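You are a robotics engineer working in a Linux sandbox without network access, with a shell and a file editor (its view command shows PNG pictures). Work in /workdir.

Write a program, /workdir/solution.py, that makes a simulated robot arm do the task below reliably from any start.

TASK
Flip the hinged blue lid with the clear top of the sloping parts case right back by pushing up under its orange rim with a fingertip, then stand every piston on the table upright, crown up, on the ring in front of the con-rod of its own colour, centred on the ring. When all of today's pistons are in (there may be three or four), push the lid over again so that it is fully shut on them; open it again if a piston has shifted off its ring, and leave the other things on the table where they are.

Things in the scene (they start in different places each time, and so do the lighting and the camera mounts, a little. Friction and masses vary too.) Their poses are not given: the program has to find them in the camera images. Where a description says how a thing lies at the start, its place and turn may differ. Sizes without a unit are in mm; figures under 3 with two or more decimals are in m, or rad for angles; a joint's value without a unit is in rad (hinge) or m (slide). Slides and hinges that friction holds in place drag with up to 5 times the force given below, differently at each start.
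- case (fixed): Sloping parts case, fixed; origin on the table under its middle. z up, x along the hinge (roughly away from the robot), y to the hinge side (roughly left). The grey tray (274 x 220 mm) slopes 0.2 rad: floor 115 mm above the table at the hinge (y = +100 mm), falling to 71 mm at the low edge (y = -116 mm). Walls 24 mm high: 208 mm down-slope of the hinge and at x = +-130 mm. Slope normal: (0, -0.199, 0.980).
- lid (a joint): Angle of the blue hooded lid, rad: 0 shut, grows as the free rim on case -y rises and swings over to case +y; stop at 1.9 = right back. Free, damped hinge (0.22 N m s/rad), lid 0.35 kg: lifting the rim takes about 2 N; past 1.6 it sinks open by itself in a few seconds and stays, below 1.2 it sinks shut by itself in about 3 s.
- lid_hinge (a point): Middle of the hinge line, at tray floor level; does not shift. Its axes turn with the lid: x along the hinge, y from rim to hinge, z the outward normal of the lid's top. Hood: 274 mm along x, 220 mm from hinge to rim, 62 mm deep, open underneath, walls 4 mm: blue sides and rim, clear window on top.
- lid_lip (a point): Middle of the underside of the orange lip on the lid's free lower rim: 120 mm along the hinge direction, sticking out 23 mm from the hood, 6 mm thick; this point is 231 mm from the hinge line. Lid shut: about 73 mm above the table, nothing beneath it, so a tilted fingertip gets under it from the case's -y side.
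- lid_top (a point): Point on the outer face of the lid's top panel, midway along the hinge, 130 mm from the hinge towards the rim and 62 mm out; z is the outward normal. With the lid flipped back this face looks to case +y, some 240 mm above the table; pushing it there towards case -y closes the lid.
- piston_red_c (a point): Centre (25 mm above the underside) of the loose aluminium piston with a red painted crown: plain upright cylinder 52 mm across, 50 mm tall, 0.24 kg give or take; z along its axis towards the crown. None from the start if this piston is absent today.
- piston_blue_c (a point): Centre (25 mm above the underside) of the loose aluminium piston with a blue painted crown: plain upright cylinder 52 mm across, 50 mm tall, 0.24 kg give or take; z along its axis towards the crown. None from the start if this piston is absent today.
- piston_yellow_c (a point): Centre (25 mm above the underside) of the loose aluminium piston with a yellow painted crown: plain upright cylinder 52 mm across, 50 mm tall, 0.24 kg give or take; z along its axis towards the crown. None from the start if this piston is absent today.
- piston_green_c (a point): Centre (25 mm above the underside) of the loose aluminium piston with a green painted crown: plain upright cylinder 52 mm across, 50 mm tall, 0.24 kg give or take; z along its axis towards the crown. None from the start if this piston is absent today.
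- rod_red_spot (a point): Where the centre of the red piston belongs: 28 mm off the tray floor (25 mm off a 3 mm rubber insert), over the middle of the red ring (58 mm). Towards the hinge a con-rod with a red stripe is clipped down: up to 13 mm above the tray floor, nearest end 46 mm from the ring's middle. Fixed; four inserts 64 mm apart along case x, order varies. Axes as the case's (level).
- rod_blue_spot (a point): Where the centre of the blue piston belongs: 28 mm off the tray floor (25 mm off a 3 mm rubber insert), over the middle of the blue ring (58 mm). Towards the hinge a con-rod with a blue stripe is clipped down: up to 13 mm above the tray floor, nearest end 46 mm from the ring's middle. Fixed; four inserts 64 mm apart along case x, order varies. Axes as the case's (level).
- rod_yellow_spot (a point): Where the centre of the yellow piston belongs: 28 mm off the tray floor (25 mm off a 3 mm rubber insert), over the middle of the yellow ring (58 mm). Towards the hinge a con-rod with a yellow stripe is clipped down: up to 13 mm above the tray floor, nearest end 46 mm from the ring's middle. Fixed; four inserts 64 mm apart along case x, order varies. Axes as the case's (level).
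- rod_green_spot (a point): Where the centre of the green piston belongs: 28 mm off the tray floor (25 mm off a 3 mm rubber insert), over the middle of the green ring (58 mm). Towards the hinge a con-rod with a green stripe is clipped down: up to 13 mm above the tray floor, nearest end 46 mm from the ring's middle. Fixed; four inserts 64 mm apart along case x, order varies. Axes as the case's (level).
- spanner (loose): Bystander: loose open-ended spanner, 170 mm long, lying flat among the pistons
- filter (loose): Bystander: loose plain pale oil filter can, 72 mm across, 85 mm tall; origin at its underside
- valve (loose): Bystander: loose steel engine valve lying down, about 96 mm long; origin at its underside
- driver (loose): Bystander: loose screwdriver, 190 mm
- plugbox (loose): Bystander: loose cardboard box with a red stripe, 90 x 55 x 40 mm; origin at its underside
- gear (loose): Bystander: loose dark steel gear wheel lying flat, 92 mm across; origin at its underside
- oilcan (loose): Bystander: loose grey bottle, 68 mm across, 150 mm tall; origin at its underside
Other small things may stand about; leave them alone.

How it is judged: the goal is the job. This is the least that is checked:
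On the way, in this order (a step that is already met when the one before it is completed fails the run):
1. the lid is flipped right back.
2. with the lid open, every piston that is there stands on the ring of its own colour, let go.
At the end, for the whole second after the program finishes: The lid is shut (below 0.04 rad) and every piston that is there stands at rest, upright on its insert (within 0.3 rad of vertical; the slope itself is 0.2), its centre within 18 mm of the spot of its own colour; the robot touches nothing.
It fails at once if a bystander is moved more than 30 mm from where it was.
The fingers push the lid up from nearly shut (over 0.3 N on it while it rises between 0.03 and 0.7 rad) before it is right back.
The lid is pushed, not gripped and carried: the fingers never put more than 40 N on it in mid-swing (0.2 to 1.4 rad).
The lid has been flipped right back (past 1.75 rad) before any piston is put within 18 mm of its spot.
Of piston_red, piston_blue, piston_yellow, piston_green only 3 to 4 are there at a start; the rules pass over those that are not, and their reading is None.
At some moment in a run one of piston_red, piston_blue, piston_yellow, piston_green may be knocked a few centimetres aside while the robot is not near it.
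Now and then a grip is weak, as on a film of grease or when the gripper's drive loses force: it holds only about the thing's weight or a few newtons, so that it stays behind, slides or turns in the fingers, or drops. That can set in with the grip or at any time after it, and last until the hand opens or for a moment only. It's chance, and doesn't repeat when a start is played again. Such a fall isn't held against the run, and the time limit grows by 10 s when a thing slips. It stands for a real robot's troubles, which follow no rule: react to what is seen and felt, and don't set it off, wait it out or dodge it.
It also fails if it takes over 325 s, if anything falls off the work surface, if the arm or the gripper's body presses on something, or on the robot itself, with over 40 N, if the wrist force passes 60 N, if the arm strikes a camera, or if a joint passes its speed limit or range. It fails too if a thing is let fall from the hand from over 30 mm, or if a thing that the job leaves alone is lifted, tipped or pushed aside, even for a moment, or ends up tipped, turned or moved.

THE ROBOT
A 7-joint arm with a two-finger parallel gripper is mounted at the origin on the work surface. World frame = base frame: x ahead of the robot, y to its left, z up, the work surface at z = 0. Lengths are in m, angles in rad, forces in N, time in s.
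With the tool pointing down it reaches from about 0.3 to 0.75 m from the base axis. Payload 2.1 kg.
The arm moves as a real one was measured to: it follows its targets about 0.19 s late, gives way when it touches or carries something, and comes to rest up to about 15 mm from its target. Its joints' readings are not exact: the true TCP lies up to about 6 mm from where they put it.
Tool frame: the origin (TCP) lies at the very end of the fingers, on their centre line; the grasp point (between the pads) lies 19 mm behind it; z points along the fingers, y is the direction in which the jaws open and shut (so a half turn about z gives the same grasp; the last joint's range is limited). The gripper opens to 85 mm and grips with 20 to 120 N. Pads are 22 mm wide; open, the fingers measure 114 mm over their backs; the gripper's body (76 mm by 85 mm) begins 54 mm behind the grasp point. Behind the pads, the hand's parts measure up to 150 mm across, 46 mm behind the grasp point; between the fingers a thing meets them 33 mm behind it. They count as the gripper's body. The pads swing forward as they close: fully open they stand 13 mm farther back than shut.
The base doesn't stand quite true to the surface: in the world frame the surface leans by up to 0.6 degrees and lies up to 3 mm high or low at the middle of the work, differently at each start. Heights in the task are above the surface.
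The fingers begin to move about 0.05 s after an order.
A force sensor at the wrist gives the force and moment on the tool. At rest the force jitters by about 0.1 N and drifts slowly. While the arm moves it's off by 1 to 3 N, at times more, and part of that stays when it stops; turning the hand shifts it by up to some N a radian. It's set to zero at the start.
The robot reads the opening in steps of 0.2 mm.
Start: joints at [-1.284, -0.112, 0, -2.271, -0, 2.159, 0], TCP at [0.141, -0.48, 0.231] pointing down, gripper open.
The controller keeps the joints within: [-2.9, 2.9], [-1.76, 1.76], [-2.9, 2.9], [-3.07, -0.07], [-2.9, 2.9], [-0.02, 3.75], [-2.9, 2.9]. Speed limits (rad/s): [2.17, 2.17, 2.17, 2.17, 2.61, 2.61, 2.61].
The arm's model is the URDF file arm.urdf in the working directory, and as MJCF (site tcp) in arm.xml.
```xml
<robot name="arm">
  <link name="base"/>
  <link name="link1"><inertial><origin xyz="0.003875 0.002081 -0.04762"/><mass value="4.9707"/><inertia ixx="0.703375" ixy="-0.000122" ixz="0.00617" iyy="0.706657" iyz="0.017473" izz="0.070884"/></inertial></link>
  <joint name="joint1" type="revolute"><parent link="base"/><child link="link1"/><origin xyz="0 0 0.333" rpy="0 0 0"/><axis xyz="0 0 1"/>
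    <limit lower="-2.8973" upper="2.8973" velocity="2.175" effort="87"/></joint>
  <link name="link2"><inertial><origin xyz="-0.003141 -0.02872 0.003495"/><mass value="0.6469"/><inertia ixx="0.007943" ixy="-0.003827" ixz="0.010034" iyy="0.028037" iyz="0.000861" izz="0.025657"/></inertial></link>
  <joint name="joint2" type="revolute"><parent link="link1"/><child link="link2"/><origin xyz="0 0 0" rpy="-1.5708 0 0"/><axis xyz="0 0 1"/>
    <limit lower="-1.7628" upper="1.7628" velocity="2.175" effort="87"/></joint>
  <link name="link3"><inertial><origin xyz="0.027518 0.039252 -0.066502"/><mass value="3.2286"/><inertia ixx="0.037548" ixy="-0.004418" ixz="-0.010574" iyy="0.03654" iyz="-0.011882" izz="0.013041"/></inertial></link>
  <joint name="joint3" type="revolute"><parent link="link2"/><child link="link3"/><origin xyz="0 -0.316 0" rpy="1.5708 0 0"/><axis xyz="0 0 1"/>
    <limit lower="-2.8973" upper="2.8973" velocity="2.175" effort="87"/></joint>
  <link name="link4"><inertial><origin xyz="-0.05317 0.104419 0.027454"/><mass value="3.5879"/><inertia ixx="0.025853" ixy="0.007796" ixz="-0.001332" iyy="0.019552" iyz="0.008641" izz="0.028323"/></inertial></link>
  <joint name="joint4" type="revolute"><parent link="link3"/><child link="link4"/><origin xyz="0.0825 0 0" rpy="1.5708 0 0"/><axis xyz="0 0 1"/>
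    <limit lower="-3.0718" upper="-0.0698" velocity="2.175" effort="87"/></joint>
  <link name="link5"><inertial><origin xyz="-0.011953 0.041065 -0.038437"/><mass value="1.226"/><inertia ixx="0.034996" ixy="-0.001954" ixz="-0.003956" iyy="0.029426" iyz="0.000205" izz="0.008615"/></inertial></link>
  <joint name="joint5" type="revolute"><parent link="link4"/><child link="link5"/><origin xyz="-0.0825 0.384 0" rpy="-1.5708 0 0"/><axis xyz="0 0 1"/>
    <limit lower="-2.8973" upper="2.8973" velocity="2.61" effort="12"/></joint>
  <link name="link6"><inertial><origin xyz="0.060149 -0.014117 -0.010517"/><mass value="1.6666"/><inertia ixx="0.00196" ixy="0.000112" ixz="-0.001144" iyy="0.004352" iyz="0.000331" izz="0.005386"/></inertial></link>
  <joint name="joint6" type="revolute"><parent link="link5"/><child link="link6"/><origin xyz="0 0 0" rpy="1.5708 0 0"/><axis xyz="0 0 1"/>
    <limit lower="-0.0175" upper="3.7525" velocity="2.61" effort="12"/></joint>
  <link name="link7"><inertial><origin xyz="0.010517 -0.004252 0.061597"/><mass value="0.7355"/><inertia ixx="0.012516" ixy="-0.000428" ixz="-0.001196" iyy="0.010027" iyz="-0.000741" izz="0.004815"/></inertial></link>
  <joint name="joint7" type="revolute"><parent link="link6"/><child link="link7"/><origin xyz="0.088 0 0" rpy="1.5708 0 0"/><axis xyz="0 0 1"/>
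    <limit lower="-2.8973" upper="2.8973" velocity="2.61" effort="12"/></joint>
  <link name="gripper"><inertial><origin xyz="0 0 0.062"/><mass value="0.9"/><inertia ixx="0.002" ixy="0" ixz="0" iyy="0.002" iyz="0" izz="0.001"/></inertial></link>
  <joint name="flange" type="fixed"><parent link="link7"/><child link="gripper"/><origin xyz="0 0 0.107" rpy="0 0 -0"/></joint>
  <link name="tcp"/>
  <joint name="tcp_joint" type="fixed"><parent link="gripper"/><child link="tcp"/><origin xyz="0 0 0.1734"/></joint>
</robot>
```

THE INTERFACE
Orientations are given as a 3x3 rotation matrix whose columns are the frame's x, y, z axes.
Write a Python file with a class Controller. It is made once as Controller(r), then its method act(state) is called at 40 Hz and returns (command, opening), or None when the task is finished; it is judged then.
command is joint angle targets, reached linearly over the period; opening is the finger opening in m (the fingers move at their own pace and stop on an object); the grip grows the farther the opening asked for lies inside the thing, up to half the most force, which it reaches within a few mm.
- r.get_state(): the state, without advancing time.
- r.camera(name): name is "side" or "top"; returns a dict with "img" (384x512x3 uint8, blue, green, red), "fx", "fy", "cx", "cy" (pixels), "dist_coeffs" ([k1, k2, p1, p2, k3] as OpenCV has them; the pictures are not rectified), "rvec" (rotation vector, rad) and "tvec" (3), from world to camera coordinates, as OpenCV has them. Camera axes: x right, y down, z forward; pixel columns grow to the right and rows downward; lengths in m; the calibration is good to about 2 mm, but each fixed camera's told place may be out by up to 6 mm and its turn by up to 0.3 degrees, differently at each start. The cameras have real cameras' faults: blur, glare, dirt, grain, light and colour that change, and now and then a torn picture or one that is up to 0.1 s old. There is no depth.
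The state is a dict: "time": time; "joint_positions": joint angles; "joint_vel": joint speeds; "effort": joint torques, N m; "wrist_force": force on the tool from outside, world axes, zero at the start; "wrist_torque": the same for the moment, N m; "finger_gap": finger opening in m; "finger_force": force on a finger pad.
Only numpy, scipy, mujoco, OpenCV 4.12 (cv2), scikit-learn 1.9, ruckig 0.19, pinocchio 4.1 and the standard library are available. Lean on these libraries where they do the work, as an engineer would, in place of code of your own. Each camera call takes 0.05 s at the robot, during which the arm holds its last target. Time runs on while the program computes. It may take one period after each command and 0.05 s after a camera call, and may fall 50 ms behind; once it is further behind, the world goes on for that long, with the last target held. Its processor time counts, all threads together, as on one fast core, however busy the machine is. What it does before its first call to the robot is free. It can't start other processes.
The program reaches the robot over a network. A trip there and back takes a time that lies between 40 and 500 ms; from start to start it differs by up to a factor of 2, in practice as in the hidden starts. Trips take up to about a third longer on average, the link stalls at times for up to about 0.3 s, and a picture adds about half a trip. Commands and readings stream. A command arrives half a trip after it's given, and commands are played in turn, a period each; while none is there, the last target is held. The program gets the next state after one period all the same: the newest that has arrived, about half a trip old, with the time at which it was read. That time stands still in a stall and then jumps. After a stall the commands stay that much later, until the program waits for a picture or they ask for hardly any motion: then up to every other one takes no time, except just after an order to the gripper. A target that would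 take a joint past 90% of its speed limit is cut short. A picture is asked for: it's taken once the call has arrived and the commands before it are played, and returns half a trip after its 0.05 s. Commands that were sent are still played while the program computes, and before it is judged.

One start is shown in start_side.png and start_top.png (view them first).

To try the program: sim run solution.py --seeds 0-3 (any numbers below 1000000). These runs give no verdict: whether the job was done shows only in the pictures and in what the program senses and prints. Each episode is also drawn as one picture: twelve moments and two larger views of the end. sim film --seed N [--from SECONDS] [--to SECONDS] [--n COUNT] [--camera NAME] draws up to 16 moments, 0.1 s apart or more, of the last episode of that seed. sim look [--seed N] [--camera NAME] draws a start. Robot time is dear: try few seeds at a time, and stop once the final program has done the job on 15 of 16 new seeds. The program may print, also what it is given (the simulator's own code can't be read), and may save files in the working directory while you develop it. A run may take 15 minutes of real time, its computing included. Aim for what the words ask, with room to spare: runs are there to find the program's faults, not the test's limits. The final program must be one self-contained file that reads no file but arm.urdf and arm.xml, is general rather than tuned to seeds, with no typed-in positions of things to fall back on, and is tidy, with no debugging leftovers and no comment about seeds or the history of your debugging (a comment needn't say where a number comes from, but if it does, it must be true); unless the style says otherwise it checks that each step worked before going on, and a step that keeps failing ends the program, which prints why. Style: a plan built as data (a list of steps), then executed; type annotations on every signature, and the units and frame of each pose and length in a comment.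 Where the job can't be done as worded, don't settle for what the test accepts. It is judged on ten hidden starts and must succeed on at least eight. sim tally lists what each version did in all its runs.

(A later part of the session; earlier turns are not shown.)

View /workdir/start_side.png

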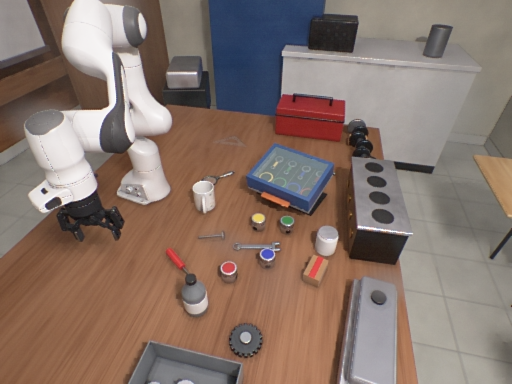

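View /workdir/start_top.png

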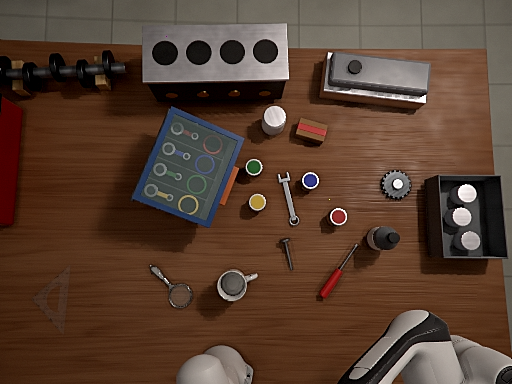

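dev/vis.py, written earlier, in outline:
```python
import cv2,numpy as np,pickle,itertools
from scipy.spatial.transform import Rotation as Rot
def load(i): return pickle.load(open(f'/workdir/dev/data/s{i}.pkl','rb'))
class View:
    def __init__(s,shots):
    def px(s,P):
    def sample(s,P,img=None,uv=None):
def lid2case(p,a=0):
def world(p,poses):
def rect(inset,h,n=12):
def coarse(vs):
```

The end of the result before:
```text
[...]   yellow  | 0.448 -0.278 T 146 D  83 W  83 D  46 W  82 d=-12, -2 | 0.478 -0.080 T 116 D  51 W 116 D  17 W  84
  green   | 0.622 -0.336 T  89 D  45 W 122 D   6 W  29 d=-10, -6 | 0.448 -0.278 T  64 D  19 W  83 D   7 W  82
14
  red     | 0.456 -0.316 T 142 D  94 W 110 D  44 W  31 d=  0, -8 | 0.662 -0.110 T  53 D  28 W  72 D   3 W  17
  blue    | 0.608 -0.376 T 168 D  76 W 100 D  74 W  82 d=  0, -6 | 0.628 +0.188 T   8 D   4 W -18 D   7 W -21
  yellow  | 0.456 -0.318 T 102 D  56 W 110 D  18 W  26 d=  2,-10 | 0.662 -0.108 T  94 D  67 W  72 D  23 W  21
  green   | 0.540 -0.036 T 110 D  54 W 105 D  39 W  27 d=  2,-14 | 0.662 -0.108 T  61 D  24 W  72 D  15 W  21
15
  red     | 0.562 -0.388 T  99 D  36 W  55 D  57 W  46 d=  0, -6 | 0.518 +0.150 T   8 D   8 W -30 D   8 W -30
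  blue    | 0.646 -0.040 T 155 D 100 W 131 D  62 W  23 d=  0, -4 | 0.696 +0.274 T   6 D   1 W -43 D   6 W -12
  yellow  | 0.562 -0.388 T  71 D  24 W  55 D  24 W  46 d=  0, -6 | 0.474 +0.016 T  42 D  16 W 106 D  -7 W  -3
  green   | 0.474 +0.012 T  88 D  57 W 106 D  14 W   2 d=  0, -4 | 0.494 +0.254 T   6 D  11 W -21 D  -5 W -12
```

```bash
cd /workdir/dev; cat > exp1.py <<'E'
import sys,pickle,time,itertools
import numpy as np,mujoco,cv2
from scipy.spatial.transform import Rotation as Rot,Slerp
E
sed -n '/^class View/,/^if __name__/p' vis.py | head -n -1 >> exp1.py; cat >> exp1.py <<'E'
m=mujoco.MjModel.from_xml_path('/workdir/arm.xml');d=mujoco.MjData(m)
def fk(q):
    d.qpos[:]=q;mujoco.mj_kinematics(m,d);return d.site_xpos[0].copy(),d.site_xmat[0].reshape(3,3).copy()
QN=np.array([0,0,0,-2.2,0,2.2,0])
def ik(p,R,q):
    q=q.copy();J=np.zeros((6,7))
    for i in range(6):
        a,B=fk(q);mujoco.mj_comPos(m,d);mujoco.mj_jacSite(m,d,J[:3],J[3:],0)
        e=np.r_[p-a,cv2.Rodrigues(R@B.T)[0].ravel()]
        Ji=J.T@np.linalg.inv(J@J.T+1e-5*np.eye(6));n=np.zeros(7)
        if i==0:n[2]=-.05*q[2]
        q+=Ji@(e-J@n)+n
    return q
def tool(yaw,pitch=np.pi/2): return Rot.from_euler('ZY',[yaw,pitch-np.pi/2]).as_matrix()@np.diag([1,-1,-1.])
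class Controller:
    def __init__(s,r): s.r=r;s.g=s.run();s.log=[];s.shots={};s.b=np.zeros(7);s.o=.085
    def act(s,st):
        s.st=st
        try: next(s.g)
        except StopIteration:
            pickle.dump((s.log,s.shots),open(f'/workdir/dev/e{int(time.time())}.pkl','wb'));return None
        s.log.append((st,s.q.copy(),s.b.copy()));return s.q+s.b,s.o
    def path(s,f,T,stop=None):
        n=int(T*40)
        for i in range(1,n+1):
            u=i/n;s.q=ik(*f(u*u*(3-2*u)),s.q);yield
            if stop and stop():return
    def go(s,p,R,T,stop=None):
        a,A=fk(s.q);sl=Slerp([0,1],Rot.from_matrix([A,R]));p=np.array(p)
        yield from s.path(lambda u:(a+(p-a)*u,sl(u).as_matrix()),T,stop)
    def wait(s,T):
        for i in range(int(T*40)):yield
    def rep(s,n):
        q=s.st['joint_positions'];print(n,round(s.st['time'],2),((fk(q)[0]-fk(s.q)[0])*1e3).round(1),((q-s.q)*1e3).round(1),s.st['wrist_force'].round(1))
    def settle(s,n,k=3):
        yield from s.wait(.8);s.rep(n)
        for i in range(k):
            s.b+=s.q-s.st['joint_positions'];yield from s.wait(.8);s.rep('   ')
    def snap(s,n,k=1):
        s.shots[n]=({c:[s.r.camera(c) for i in range(k)] for c in('top','side')},s.st)
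    def run(s):
        s.q=s.st['joint_positions'].copy();s.snap('start',3)
        c,_=coarse([View(x) for x in s.shots['start'][0].values()]);s.shots['case']=c;print(c)
        yield from s.go([.22,-.25,.28],tool(0),2);yield from s.settle('park');s.snap('park')
        yield from s.go([.5,-.1,.15],tool(0),2);yield from s.settle('mid');s.snap('open0')
        s.o=0
        yield from s.go([.5,-.1,.15],tool(1.57),2);yield from s.settle('mid',1);s.snap('shut90')
        def lip(a,out=0,back=0):
            u=max(a,0)/1.8;ph=.72+u*.85;L=.021+.008*u-back
            R=tool(c[2]+np.pi/2,ph);E=world(lid2case(np.array([[0,-.243,.004]]),a),c)[0,0]
            return E+L*R[:,2]-.011*R[:,0]+out*np.array([np.sin(c[2]),-np.cos(c[2]),0]),R
        yield from s.go(*lip(0,.018,.08),2);yield from s.settle('pre',2);s.snap('pre')
        yield from s.go(*lip(0,.018),2);yield from s.settle('pre2',1);s.snap('pre2')
        yield from s.go(*lip(0),1);yield from s.wait(.4);s.rep('in');s.snap('in')
        yield from s.path(lambda u:lip(1.78*u),6);yield from s.wait(.5);s.rep('up');s.snap('up')
        p,R=lip(1.78,.06);yield from s.go(p+[0,0,.02],R,1)
        yield from s.go([.22,-.25,.28],tool(0),3);yield from s.settle('park',0);s.snap('opened',3)
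        # stiffness against the tray floor, between the middle rings and the low wall
        p=world(lid2case(np.array([[0,-.18,0.]])),c)[0,0]
        yield from s.go(p+[0,0,.15],tool(c[2]+1.57),3)
        yield from s.go(p+[0,0,.02],tool(c[2]+1.57),1.5);yield from s.settle('above',2);f0=s.st['wrist_force'].copy()
        yield from s.go(p-[0,0,.03],tool(c[2]+1.57),5,lambda:s.st['wrist_force'][2]-f0[2]>10);yield from s.settle('touch',0)
        yield from s.go(p+[0,0,.15],tool(c[2]+1.57),1.5)
E
cd ..; time sim run dev/exp1.py --seeds 3; ls dev pics
```

```text
seed 3: ran (54.67 s, 0.78 s of it while the program computed)
  peaks (forces smoothed over 0.04 s; joint_speed as a share of its limit): {'wrist_N': 12.58, 'joint_speed': 0.45}
  printed:
    [0.555 0.242 0.449]
    park 4.4 [ 0.3 -5.7 -3.6] [ -1.9  16.9   1.    0.9 -13.6  18.4  19.5] [-0.4 -0.  -0.2]
        5.19 [-0.1 -0.8 -0.2] [-1.9  2.2  1.   0.9 -1.1  1.3 -0.8] [-0.4 -0.  -0.6]
        6.0 [-0.1 -0.4 -0.3] [-1.9  2.1  1.   0.8  0.3  0.3 -0.9] [-0.5 -0.  -0.7]
        6.8 [-0.   0.   0.1] [-0.8 -0.1  1.   0.2  0.3 -0.2 -0.9] [-0.3 -0.2 -0.3]
    mid 10.02 [-9.5  6.3  5.6] [-11.1 -29.2  11.9 -15.7  33.9 -28.7 -34.8] [-0.3  0.1 -0.4]
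        10.82 [-1.1  0.3  0.6] [-0.2 -3.   0.3 -1.4  0.4 -3.5 -1. ] [-0.6 -0.1 -0.4]
        11.62 [-0.4  0.   0.6] [ 0.  -2.2  0.  -0.8  0.1 -1.3  0.1] [-0.6  0.1 -0.6]
        12.43 [ 0. -0. -0.] [ 0.   0.1 -0.   0.  -0.   0.1  0.1] [-0.4 -0.2 -0.5]
    mid 15.64 [-0.1 -0.  -0.6] [  1.5   1.4   1.4   0.3 -11.1   0.1  31.8] [-0.2 -0.5 -0.3]
        16.45 [-0.2 -1.5 -0.5] [  1.5   1.4  -1.5   0.6 -11.1   0.1   4.7] [-0.5 -0.7 -0.3]
    pre 19.69 [  0.9  -6.5 -11.6] [ 12.2  -8.8 -13.2 -24.1 -23.2  42.   -5.3] [-0.3 -0.8 -0.5]
        20.49 [-0.4  0.6 -1.2] [ 12.1  -2.1 -13.   -1.3   1.4   0.9  -5.3] [-0.6 -0.7 -0.6]
        21.29 [-0.   0.  -0.8] [ 6.1  0.  -7.3  0.8  1.5 -0.3 -5.3] [-0.6 -0.7 -0.6]
    pre2 24.52 [3.6 3.4 0.6] [-21.9  50.1  25.7  73.5  -7.3 -51.6  16.9] [-0.5 -0.3 -0.2]
        25.3 [ 0.6 -0.3  0.6] [-0.2  1.1 -0.2  3.6 -0.5 -2.1  1.4] [-0.3 -0.2 -0.4]
    in 27.17 [ 0.4 -0.5 -0.4] [-1.   2.5  0.3  3.3 -0.6 -1.5  1. ] [-0.2 -0.8 -0.6]
    up 34.12 [-10.3   0.4  -4.2] [ -4.5 -22.8  -2.2 -40.5  40.1  13.4 -34.5] [-0.  -0.6 -0.4]
    park 39.33 [-0.6 13.8 -8.1] [ 29.4 -34.4 -33.3 -38.1  15.7   5.4 -24.5] [-0.5  0.1 -0.1]
    above 45.88 [-8.8 -0.9  3.1] [ -2.9 -24.6   0.2 -28.4  24.   -1.1  -5.5] [-0.3 -0.2 -0.5]
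        46.67 [-5.5 -0.   1. ] [  0.7 -15.7  -0.8 -22.3  11.8   7.8  -6.2] [-0.1 -0.6 -0.4]
        47.48 [ 1.   0.3 -0.4] [ 0.7  0.3 -1.  -2.2  1.3  7.8 -6.2] [-0.4 -0.8 -0.4]
    touch 51.48 [ 0.9 -0.7 20.2] [ -1.  -34.8   1.2   6.1  -8.3 -41.    0.2] [-4.6 -1.8 11.6]
seed 3 drawn, picture: /workdir/pics/film_17_3.png
1 run
dev:
cap.py
data
e1799215552.pkl
exp1.py
rect.py
vis.py
vis2.py

pics:
film_17_3.png
look_1.png
look_10.png
look_11.png
look_12.png
look_2.png
look_3.png
look_4.png
look_5.png
look_6.png
look_7.png
look_8.png
look_9.png

real	1m38.483s
user	0m0.050s
sys	0m0.019s
```

View /workdir/pics/film_17_3.png

```bash
cd /workdir/dev; mv e17*.pkl e1.pkl; python -c "
from exp1 import *
log,sh=pickle.load(open('e1.pkl','rb'))
o=[]
for n in ('open0','shut90','pre','pre2','up','opened'):
  r=[]
  p,R=fk(sh[n][1]['joint_positions'])
  if n=='opened':p=np.array([.555,.242,.15])
  for c in('top','side'):
    v=View(sh[n][0][c]);u=v.px(p).astype(int);h=50 if n!='opened' else 80
    im=cv2.resize(v.img[u[1]-h:u[1]+h,u[0]-h:u[0]+h],(400,400),interpolation=cv2.INTER_CUBIC).clip(0,255).astype('u1');k=200/h
    cv2.circle(im,tuple(((v.px(p)-u+h+.5)*k).astype(int).tolist()),2,(0,255,0),-1);r.append(im)
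  o.append(np.hstack(r))
cv2.imwrite('/tmp/a.png',np.vstack([np.hstack(o[i:i+2]) for i in (0,2,4)]))
t=np.array([l[0]['time'] for l in log]);Q=np.array([l[0]['joint_positions'] for l in log]);C=np.array([l[1]+l[2] for l in log]);F=np.array([l[0]['wrist_force'] for l in log]);B=np.array([l[2] for l in log]);Rf=C-B
np.set_printoptions(linewidth=200,suppress=True)
for i in range(0,len(t),10):
  if 26<t[i]<34 or 42<t[i]<53: print(round(t[i],2),(fk(Rf[i])[0]*1e3).round(),(fk(Q[i])[0]*1e3).round(1),F[i].round(1),((C[i]-Q[i])*1e3).round(),(log[i][0]['joint_vel']*1e3).round())
"; python -c "import matplotlib"
```

View /tmp/a.png

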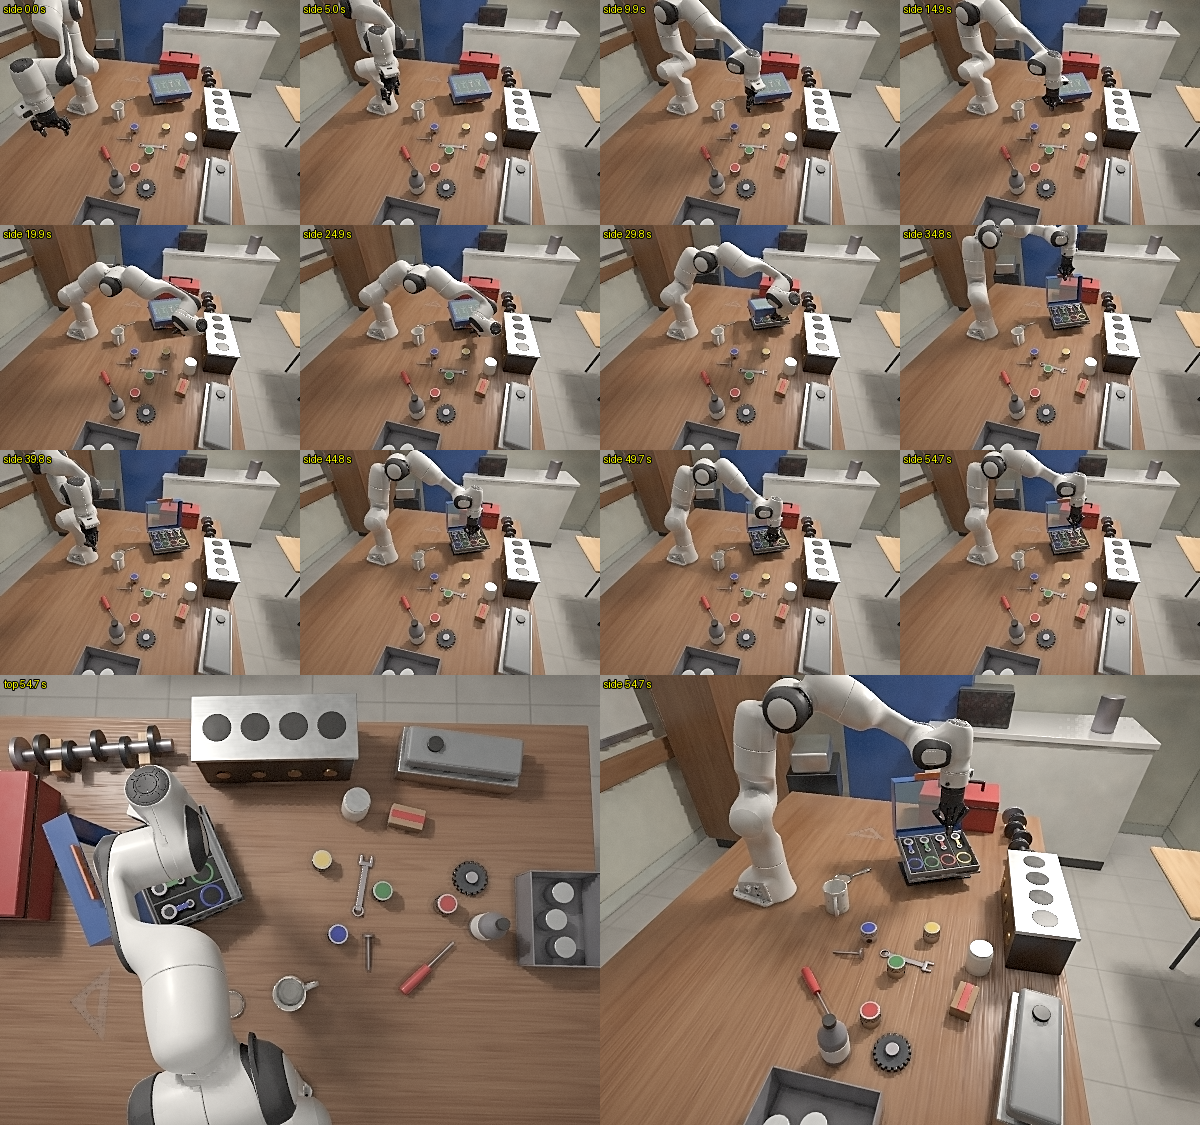

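```text
26.03 [618. 111.  49.] [619.5 107.8  48.3] [-0.5 -0.5 -0.5] [ 21. -34. -20. -45.  26.  28. -22.] [ 0.  0. -0.  0.  5.  1. -1.]
26.28 [615. 117.  49.] [619.1 109.2  48.2] [-0.2 -0.4 -0.7] [ 28. -44. -20. -61.  29.  37. -23.] [ 25. -16.  -9. -37.  24.  21.  -6.]
26.52 [613. 122.  49.] [617.2 114.4  47.8] [-0.6 -0.6 -1. ] [ 28. -47. -20. -66.  29.  38. -23.] [ 45. -39.  -7. -73.  28.  44.  -3.]
26.77 [612. 125.  49.] [614.6 120.4  47.8] [-0.2 -0.7 -0.8] [ 23. -40. -20. -54.  27.  31. -23.] [ 39. -42.  -9. -73.  24.  38.  -5.]
27.02 [612. 125.  49.] [612.4 124.   48. ] [-0.2 -0.6 -0.8] [ 15. -32. -17. -39.  22.  24. -22.] [ 16. -20. -11. -32.  10.  11.  -5.]
27.72 [612. 124.  49.] [611.8 123.6  48.1] [-0.4 -0.9 -0.7] [ 16. -31. -17. -36.  21.  23. -20.] [ 0.  1.  0.  1. -1.  1.  0.]
27.97 [612. 124.  53.] [611.9 123.5  48.2] [-0.  -1.  -0.6] [ 20. -42. -22. -42.  19.  24. -17.] [ 4. -6. -8. -2.  2. -0. -0.]
28.22 [613. 122.  61.] [612.5 122.9  50.6] [-0.4 -0.7 -0.9] [ 24. -59. -24. -52.  12.  28.  -9.] [ 19. -48. -22. -20.  -0.   1.   0.]
28.47 [613. 121.  73.] [613.7 121.7  55.3] [-0.6 -0.3 -3.2] [ 26. -76. -23. -60.   1.  27.   3.] [ 36. -69. -37. -54.  -1.  34.  -0.]
28.72 [614. 120.  87.] [614.5 120.5  63.3] [-1.5 -1.2 -3.4] [ 28. -93. -19. -66. -14.  30.  21.] [  35. -128.  -43.  -74.   -0.    8.   -0.]
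28.97 [614. 120. 104.] [615.3 118.8  77.1] [-1.3 -2.3 -3.7] [  32. -105.  -16.  -70.  -30.   36.   42.] [  38. -168.  -28.  -89.  -53.   24.   42.]
29.22 [613. 121. 124.] [615.8 117.5  93.8] [-1.3 -2.7 -3.2] [  37. -113.  -14.  -74.  -36.   39.   53.] [  52. -199.  -24. -100.  -86.   33.   93.]
29.46 [612. 124. 145.] [615.7 117.3 112.4] [-1.3 -2.5 -2.4] [  43. -121.  -12.  -77.  -41.   42.   62.] [  60. -223.  -18. -108. -103.   39.  117.]
29.68 [610. 129. 168.] [615.  118.4 131.4] [-0.7 -3.2 -2.9] [  50. -130.   -9.  -81.  -50.   45.   75.] [  71. -238.  -11. -113. -118.   44.  140.]
29.97 [606. 136. 191.] [613.  122.  156.9] [-0.8 -4.5 -1.1] [  54. -123.   -5.  -77.  -52.   45.   81.] [  78. -235.   -3. -108. -123.   45.  157.]
30.21 [601. 146. 214.] [610.4 127.2 178.7] [-0.5 -5.  -1.6] [  62. -126.   -1.  -76.  -59.   47.   94.] [ 101. -250.   -0. -104. -147.   46.  191.]
30.47 [595. 159. 235.] [606.1 135.7 203.7] [ 0.  -6.2 -1.2] [  65. -117.    5.  -72.  -63.   47.  101.] [ 126. -254.   -0. -100. -159.   43.  218.]
30.72 [588. 174. 255.] [600.6 146.7 227.5] [ 0.2 -4.8  1.2] [  66. -108.   13.  -66.  -69.   47.  109.] [ 148. -238.   -0.  -88. -168.   41.  239.]
30.96 [580. 190. 273.] [594.3 159.6 249.1] [ 0.5 -4.4  1.1] [ 66. -98.  23. -61. -75.  46. 118.] [ 162. -218.    8.  -74. -170.   39.  256.]
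31.2 [571. 208. 289.] [586.7 176.9 268.1] [ 0.2 -2.8  1.3] [ 68. -87.  25. -54. -82.  42. 123.] [ 163. -184.   47.  -59. -177.   41.  281.]
31.46 [563. 226. 301.] [577.  197.9 284.8] [ 1.  -2.5  0.4] [ 67. -73.  23. -45. -84.  37. 120.] [ 170. -151.   49.  -44. -184.   30.  286.]
31.71 [554. 245. 311.] [566.9 218.1 298.1] [ 0.5 -2.3  0.4] [ 67. -60.  20. -36. -84.  32. 118.] [ 173. -118.   47.  -27. -186.   21.  285.]
31.97 [545. 263. 319.] [556.2 238.4 308.8] [ 0.6 -1.7 -0.1] [ 65. -47.  16. -28. -81.  28. 110.] [ 175.  -86.   40.  -11. -184.    9.  277.]
32.22 [537. 279. 324.] [546.1 257.3 316.4] [-0.2 -1.2  0.1] [ 64. -36.  12. -22. -78.  25. 103.] [ 175.  -55.   31.   -0. -174.    2.  261.]
32.47 [530. 294. 327.] [536.3 274.7 321.1] [-0.4 -1.1  0. ] [ 60. -27.   8. -14. -73.  21.  94.] [ 169.  -34.   21.   -0. -160.    1.  237.]
32.72 [524. 307. 328.] [527.2 290.  323.7] [ 0.3 -0.5  0.2] [ 55. -18.   4.  -7. -65.  17.  82.] [ 157.  -19.   10.   -0. -140.   -0.  208.]
32.97 [519. 317. 329.] [519.  303.2 324.5] [-0.3 -1.2 -0.4] [ 48. -11.   1.   0. -57.  13.  69.] [ 141.   -6.    0.   -1. -117.    1.  174.]
33.22 [516. 324. 329.] [512.2 313.9 324.3] [-0.8 -0.4 -1. ] [ 40.  -7.  -4.   6. -47.  10.  54.] [111.  -0.  -0.   0. -93.   0. 136.]
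33.47 [514. 328. 329.] [507.1 321.8 324.1] [-0.4 -1.1 -0.3] [ 33.  -5. -11.   9. -35.   9.  37.] [ 77.  -0.  -1.   5. -63.  -0.  94.]
33.72 [514. 328. 329.] [504.2 326.9 324.5] [-0.  -0.1 -0.6] [ 23.  -5. -15.   8. -24.   9.  20.] [ 40.  -0.   0.   3. -31.  -1.  47.]
33.96 [514. 328. 329.] [503.1 328.8 324.7] [-0.3 -0.4 -0.5] [ 18.  -5. -15.   7. -20.   9.  14.] [ 5. -0. -2.  1. -4. -1.  5.]
42.12 [418. -23. 253.] [335.8 -96.5 256.4] [-0.2  1.3  0.4] [ 170.  225.   59.  159.   32.   69. -187.] [ 472.  365.  186.  207.  101.  186. -377.]
42.38 [463.  29. 247.] [379.6 -46.  252.9] [-1.7  0.1 -0.3] [ 147.  257.   39.  209.    7.   47. -204.] [ 442.  528.  138.  368.   29.  167. -440.]
42.62 [505.  77. 241.] [420.7   0.7 248.9] [-2.1 -0.4  0.3] [ 130.  271.   23.  250.  -12.   19. -221.] [ 384.  600.   94.  483.    1.  108. -496.]
42.88 [541. 119. 236.] [466.2  54.5 243.8] [ 0.   0.2 -0.6] [ 103.  240.    6.  252.  -31.  -11. -202.] [ 315.  597.   45.  560.    0.   19. -528.]
43.13 [568. 150. 232.] [505.5 100.1 239. ] [ 0.  -0.6 -0.4] [  84.  201.   -6.  234.  -40.  -32. -172.] [ 260.  540.    4.  556.  -57.    0. -483.]
43.37 [585. 169. 230.] [538.4 134.9 234. ] [-1.2 -0.6 -0.6] [  69.  149.  -20.  192.  -31.  -49. -133.] [ 192.  446.    1.  486.  -56.    0. -399.]
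43.62 [588. 173. 228.] [564.5 163.1 229.4] [ 1.1 -0.4 -0.9] [ 56.  70. -41. 103. -17. -46. -67.] [ 118.  296.   -3.  351.  -28.  -59. -258.]
43.88 [588. 173. 214.] [577.4 176.1 227.2] [-0.2 -0.1 -0.8] [ 45.  33. -48.  21. -11.   2. -25.] [ 94.  93. -85. 117.  -0. -30. -80.]
44.13 [588. 173. 187.] [579.1 175.1 222.4] [-0.5 -0.6 -0.2] [ 39.  49. -41. -18.  -9.  63. -16.] [ 68.  64. -79.   1.   0.   2. -17.]
44.38 [588. 173. 155.] [577.9 173.9 205.6] [-0.  -1.2  0.6] [ 35.  63. -36. -43.  -8. 122. -15.] [ 59. 145. -61. -68.   1. 180.  -4.]
44.62 [588. 173. 125.] [578.5 173.6 174.4] [ 0.6  0.1 -0.6] [ 30.  66. -31. -37.  -7. 122. -15.] [  44.  179.  -47. -116.    0.  285.   -3.]
44.88 [588. 173. 104.] [578.6 173.  142.1] [-0.3 -1.1 -0.5] [ 26.  53. -27. -22.  -5.  96. -15.] [ 33. 176. -35. -82.  -0. 255.  -3.]
45.13 [588. 173.  99.] [578.6 172.5 115.6] [ 0.3 -0.6 -1.8] [ 22.  21. -23.  -8.  -4.  50. -15.] [ 24. 133. -26. -37.  -1. 165.  -3.]
45.38 [588. 173.  99.] [579.  172.2 103. ] [-0.1 -0.4 -0.6] [ 17.  -1. -17.  -5.  -4.  26. -15.] [ 14.  34. -13.  -0.  -0.  33.  -1.]
45.63 [588. 173.  99.] [579.3 172.3 102.3] [-0.5 -0.2 -0.5] [ 16.  -3. -16.  -5.  -4.  23. -15.] [ 1. -1. -0.  0.  1.  0.  0.]
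45.88 [588. 173.  99.] [579.4 172.3 102.4] [-0.3 -0.2 -0.5] [ 19.  22. -17.  24. -28.  24.  -9.] [ 0.  0. -0.  1.  0.  1. -0.]
46.12 [588. 173.  99.] [580.  172.2 102.3] [-0.8 -0.6 -0.6] [ 19.  21. -16.  24. -25.  22.  -9.] [  9.  18.  -2.  13. -85.  56.  -2.]
46.38 [588. 173.  99.] [582.2 173.2 100.5] [-0.3 -0.  -0.5] [ 16.  14. -16.  19. -16.  16.  -9.] [ 7. 18. -2. 10. -7.  7. -0.]
46.62 [588. 173.  99.] [582.6 173.2 100.2] [-0.2 -0.8 -0.4] [ 15.  13. -16.  18. -15.  15.  -9.] [-0. -1. -2.  3. -1.  0. -0.]
46.88 [588. 173.  99.] [583.  173.1 100.3] [-1.  -0.9 -0.1] [ 15.  28. -15.  39. -26.   8.  -2.] [  0.  19.  -0.  35. -65.   3.  -1.]
47.12 [588. 173.  99.] [588.  173.3  99.8] [-0.2 -0.6 -0.6] [ 15.  17. -15.  24. -18.   8.  -2.] [  0.  40.  -1.  40. -10.  -0.  -0.]
47.38 [588. 173.  99.] [589.1 173.4  98.8] [-0.5 -0.7 -0.6] [ 15.  13. -14.  20. -17.   8.  -2.] [-0.  1.  1.  3. -1. -1.  0.]
47.63 [588. 173.  99.] [589.2 173.5  98.9] [-0.6 -1.  -0.6] [ 17.  13. -17.  20. -15.   8.  -3.] [ 0.  0. -0.  0. -1.  0.  0.]
47.88 [588. 173.  98.] [589.3 173.3  98.9] [-0.4 -0.6 -0.8] [ 20.  14. -20.  19. -14.  10.  -4.] [ 7. -1. -9.  0.  0.  0. -0.]
48.13 [588. 173.  97.] [589.2 173.   98.6] [-0.6 -0.4 -0.6] [ 20.  16. -19.  19. -12.  13.  -5.] [ 11.   6. -12.   0.  -1.  -1.  -0.]
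48.38 [588. 173.  95.] [588.8 172.8  97.4] [-0.2 -0.1 -0.3] [ 19.  18. -19.  18. -11.  17.  -6.] [10. 10. -9. -0.  0. -1. -0.]
48.62 [588. 173.  92.] [588.3 172.5  95.7] [-0.6 -0.2 -0.1] [ 18.  19. -18.  17. -10.  22.  -7.] [ 7. 12. -8. -0. -1.  6. -0.]
48.88 [588. 173.  89.] [588.4 172.4  93.6] [-0.4 -0.3 -0.3] [ 18.  20. -18.  16.  -9.  24.  -7.] [ 6. 19. -6. -1.  0. 18.  0.]
49.13 [588. 173.  86.] [588.6 172.4  90.8] [-0.3 -0.8 -0.3] [ 17.  20. -18.  16.  -9.  25.  -8.] [ 6. 23. -5.  0.  0. 23.  0.]
49.38 [588. 173.  83.] [588.8 172.4  87.7] [-0.1 -0.6  0.4] [ 17.  21. -17.  15.  -8.  26.  -8.] [ 4. 24. -4.  0.  0. 24.  0.]
49.63 [588. 173.  79.] [589.  172.5  84.7] [-1.4 -1.   2.9] [ 17.  21. -17.  14.  -8.  28.  -8.] [ 3. -5. -1. -0. -0. -3. -1.]
49.88 [588. 173.  75.] [589.  172.5  84.7] [-1.8 -1.2  3.3] [ 17.  28. -17.  13.  -8.  35.  -8.] [ 3.  1. -3. -0. -0.  1. -1.]
50.12 [588. 173.  72.] [589.  172.5  84.6] [-2.3 -1.4  5.3] [ 17.  34. -17.  13.  -8.  42.  -8.] [ 2. -0. -2. -0.  0.  1. -1.]
50.38 [588. 173.  68.] [589.  172.5  84.5] [-2.9 -1.4  7.2] [ 17.  41. -17.  12.  -7.  49.  -9.] [ 2.  1. -1. -1.  0.  1. -0.]
50.63 [588. 173.  64.] [589.  172.5  84.3] [-3.7 -1.7  9.5] [ 17.  47. -17.  12.  -7.  56.  -9.] [ 1.  1. -0.  0. -0.  1. -0.]
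50.87 [588. 173.  64.] [589.  172.5  84.2] [-4.5 -1.9 11.1] [ 16.  48. -17.  12.  -7.  56.  -9.] [ 1.  1. -1.  0. -0.  0.  1.]
51.13 [588. 173.  64.] [589.  172.5  84.2] [-4.5 -1.9 11.5] [ 16.  48. -17.  12.  -7.  56.  -9.] [ 1.  0.  1.  1.  1.  1. -0.]
51.38 [588. 173.  64.] [589.  172.5  84.2] [-4.5 -2.  11.3] [ 16.  48. -17.  12.  -7.  56.  -9.] [-1. -0. -0. -0.  0.  0. -1.]
51.63 [588. 173.  70.] [589.  172.5  84.2] [-4.5 -2.  11.5] [ 16.  36. -17.  12.  -7.  44.  -9.] [-0. -1.  1.  1. -0. -0.  0.]
51.88 [588. 173.  96.] [589.1 172.5  84.2] [-4.9 -2.1 11.3] [ 16. -10. -17.  18.  -7.  -8.  -9.] [-0.  0. -0.  2.  0. -2.  1.]
52.13 [588. 173. 134.] [590.9 172.8  86.1] [-0.8 -0.6 -1. ] [ 16. -69. -17.  34.  -7. -87.  -9.] [ 2. -1. -4. 65. -0.  3.  0.]
52.38 [588. 173. 175.] [599.8 175.2 108.6] [-1.5 -0.6 -1. ] [  16. -101.  -16.   42.   -6. -145.   -9.] [   1. -214.   -1.  114.    1. -303.    1.]
52.63 [588. 173. 209.] [601.5 175.5 153.7] [0.4 0.1 0.2] [  16.  -74.  -16.   51.   -6. -132.   -9.] [   0. -268.    1.  116.    1. -370.    1.]
52.88 [588. 173. 228.] [600.4 175.  194. ] [-0.4 -0.5  0.4] [ 16. -37. -16.  45.  -6. -90.  -9.] [  -0. -165.   -0.  125.    0. -287.    1.]
Traceback (most recent call last):
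  File "<string>", line 1, in <module>
    import matplotlib
ModuleNotFoundError: No module named 'matplotlib'
```

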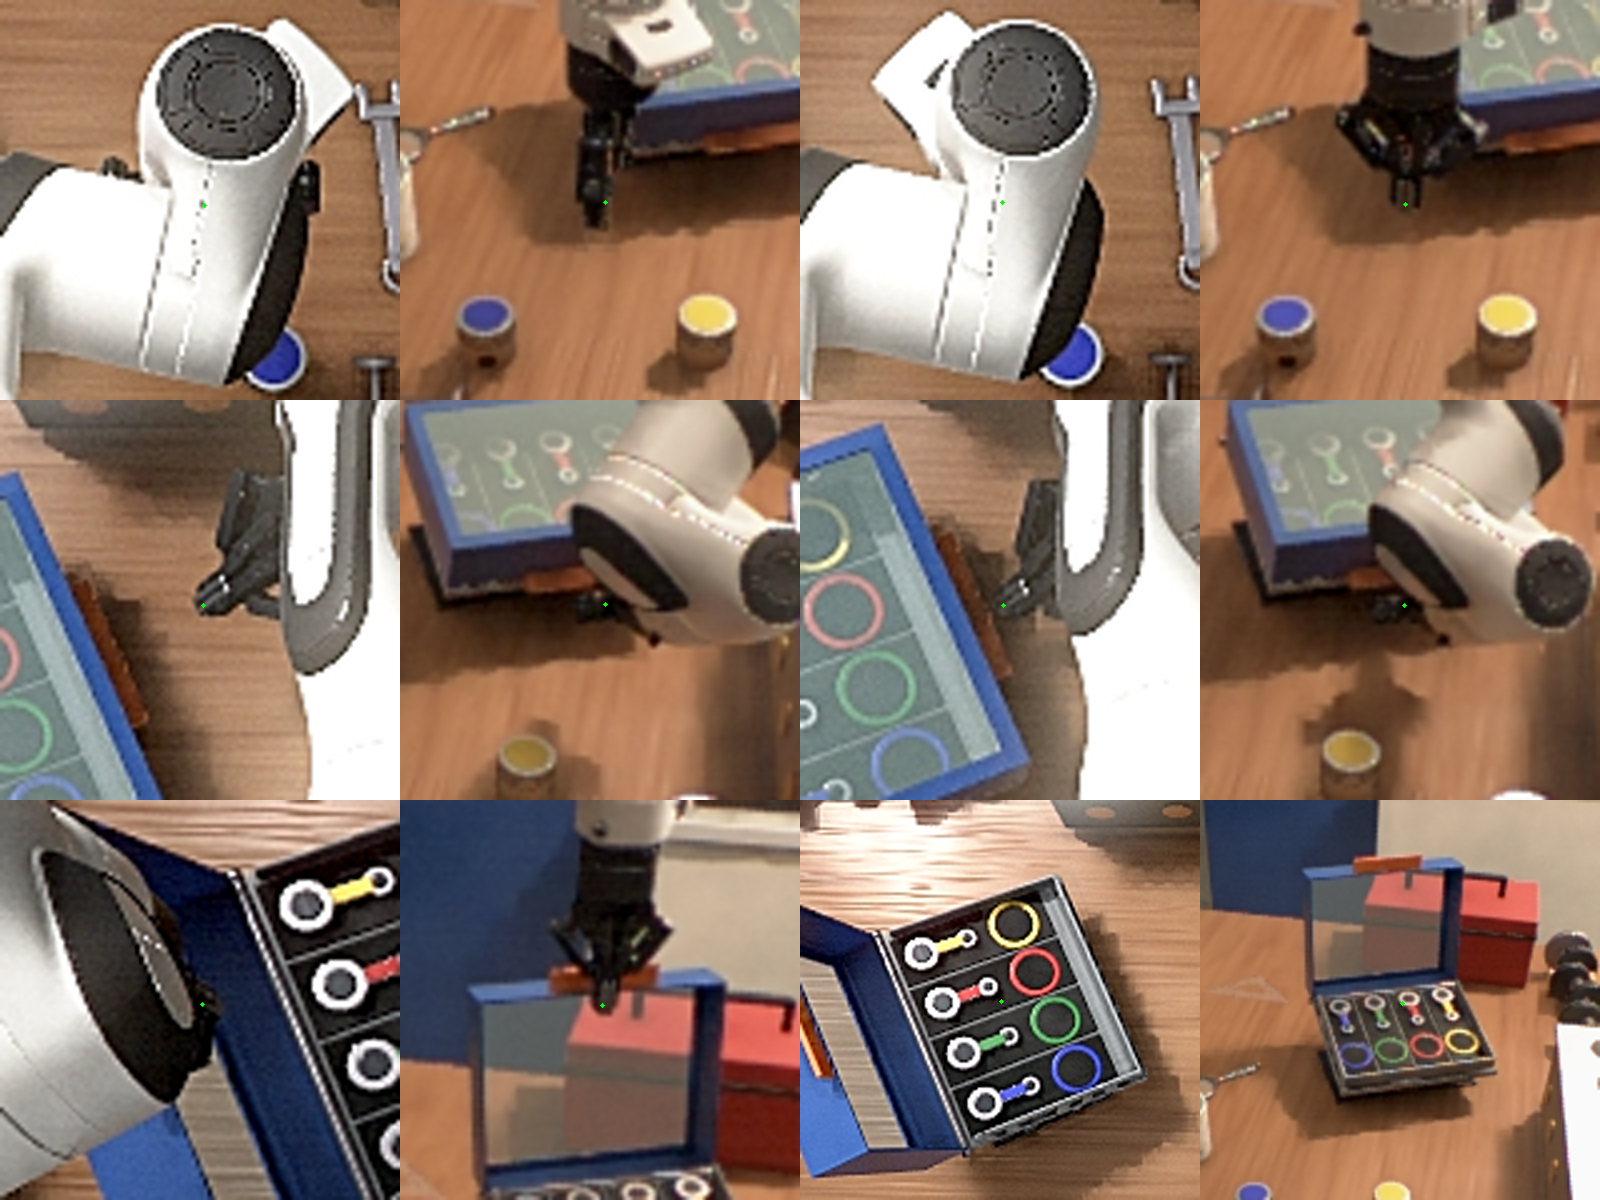

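```bash
cd /workdir/dev; cat > fg.py <<'E'
from vis import *
def not_table(v):
    im=cv2.GaussianBlur(v.img,(0,0),1.0)
    b,g,r=cv2.split(im)
    sat=np.clip((r-b)/(r+15),0,1); hue=np.clip((g-b)/np.maximum(r-b,1),0,1)
    def bg(x):
        s=cv2.resize((x*255).astype('u1'),None,fx=.25,fy=.25,interpolation=cv2.INTER_NEAREST)
        return cv2.resize(cv2.medianBlur(s,25),x.shape[::-1]).astype('f4')/255
    s0,h0=bg(sat),bg(hue)
    return np.maximum.reduce([np.clip((.75-sat/np.maximum(s0,.2))/.25,0,1),np.clip((abs(hue-h0)-.06)/.06,0,1)]).astype('f4')
if __name__=='__main__':
  o=[]
  X,Y=np.meshgrid(np.arange(.8,.25,-.003),np.arange(.1,-.58,-.003),indexing='ij')
  for i in range(16):
    d=load(i);vs=[View(d['top']),View(d['side'])];F=[not_table(v) for v in vs]
    occ=lambda z:np.minimum(*[v.sample(np.stack([X,Y,X*0+z],-1),f) for v,f in zip(vs,F)])
    o.append(np.hstack([vs[0].sample(np.stack([X,Y,X*0+.04],-1)),np.dstack([occ(.12),occ(.07),occ(.035)])*255]))
  cv2.imwrite('/tmp/a.png',np.vstack([np.hstack(o[4*j:4*j+4]) for j in range(4)]).astype('u1'))
E
python fg.py
```

View /tmp/a.png

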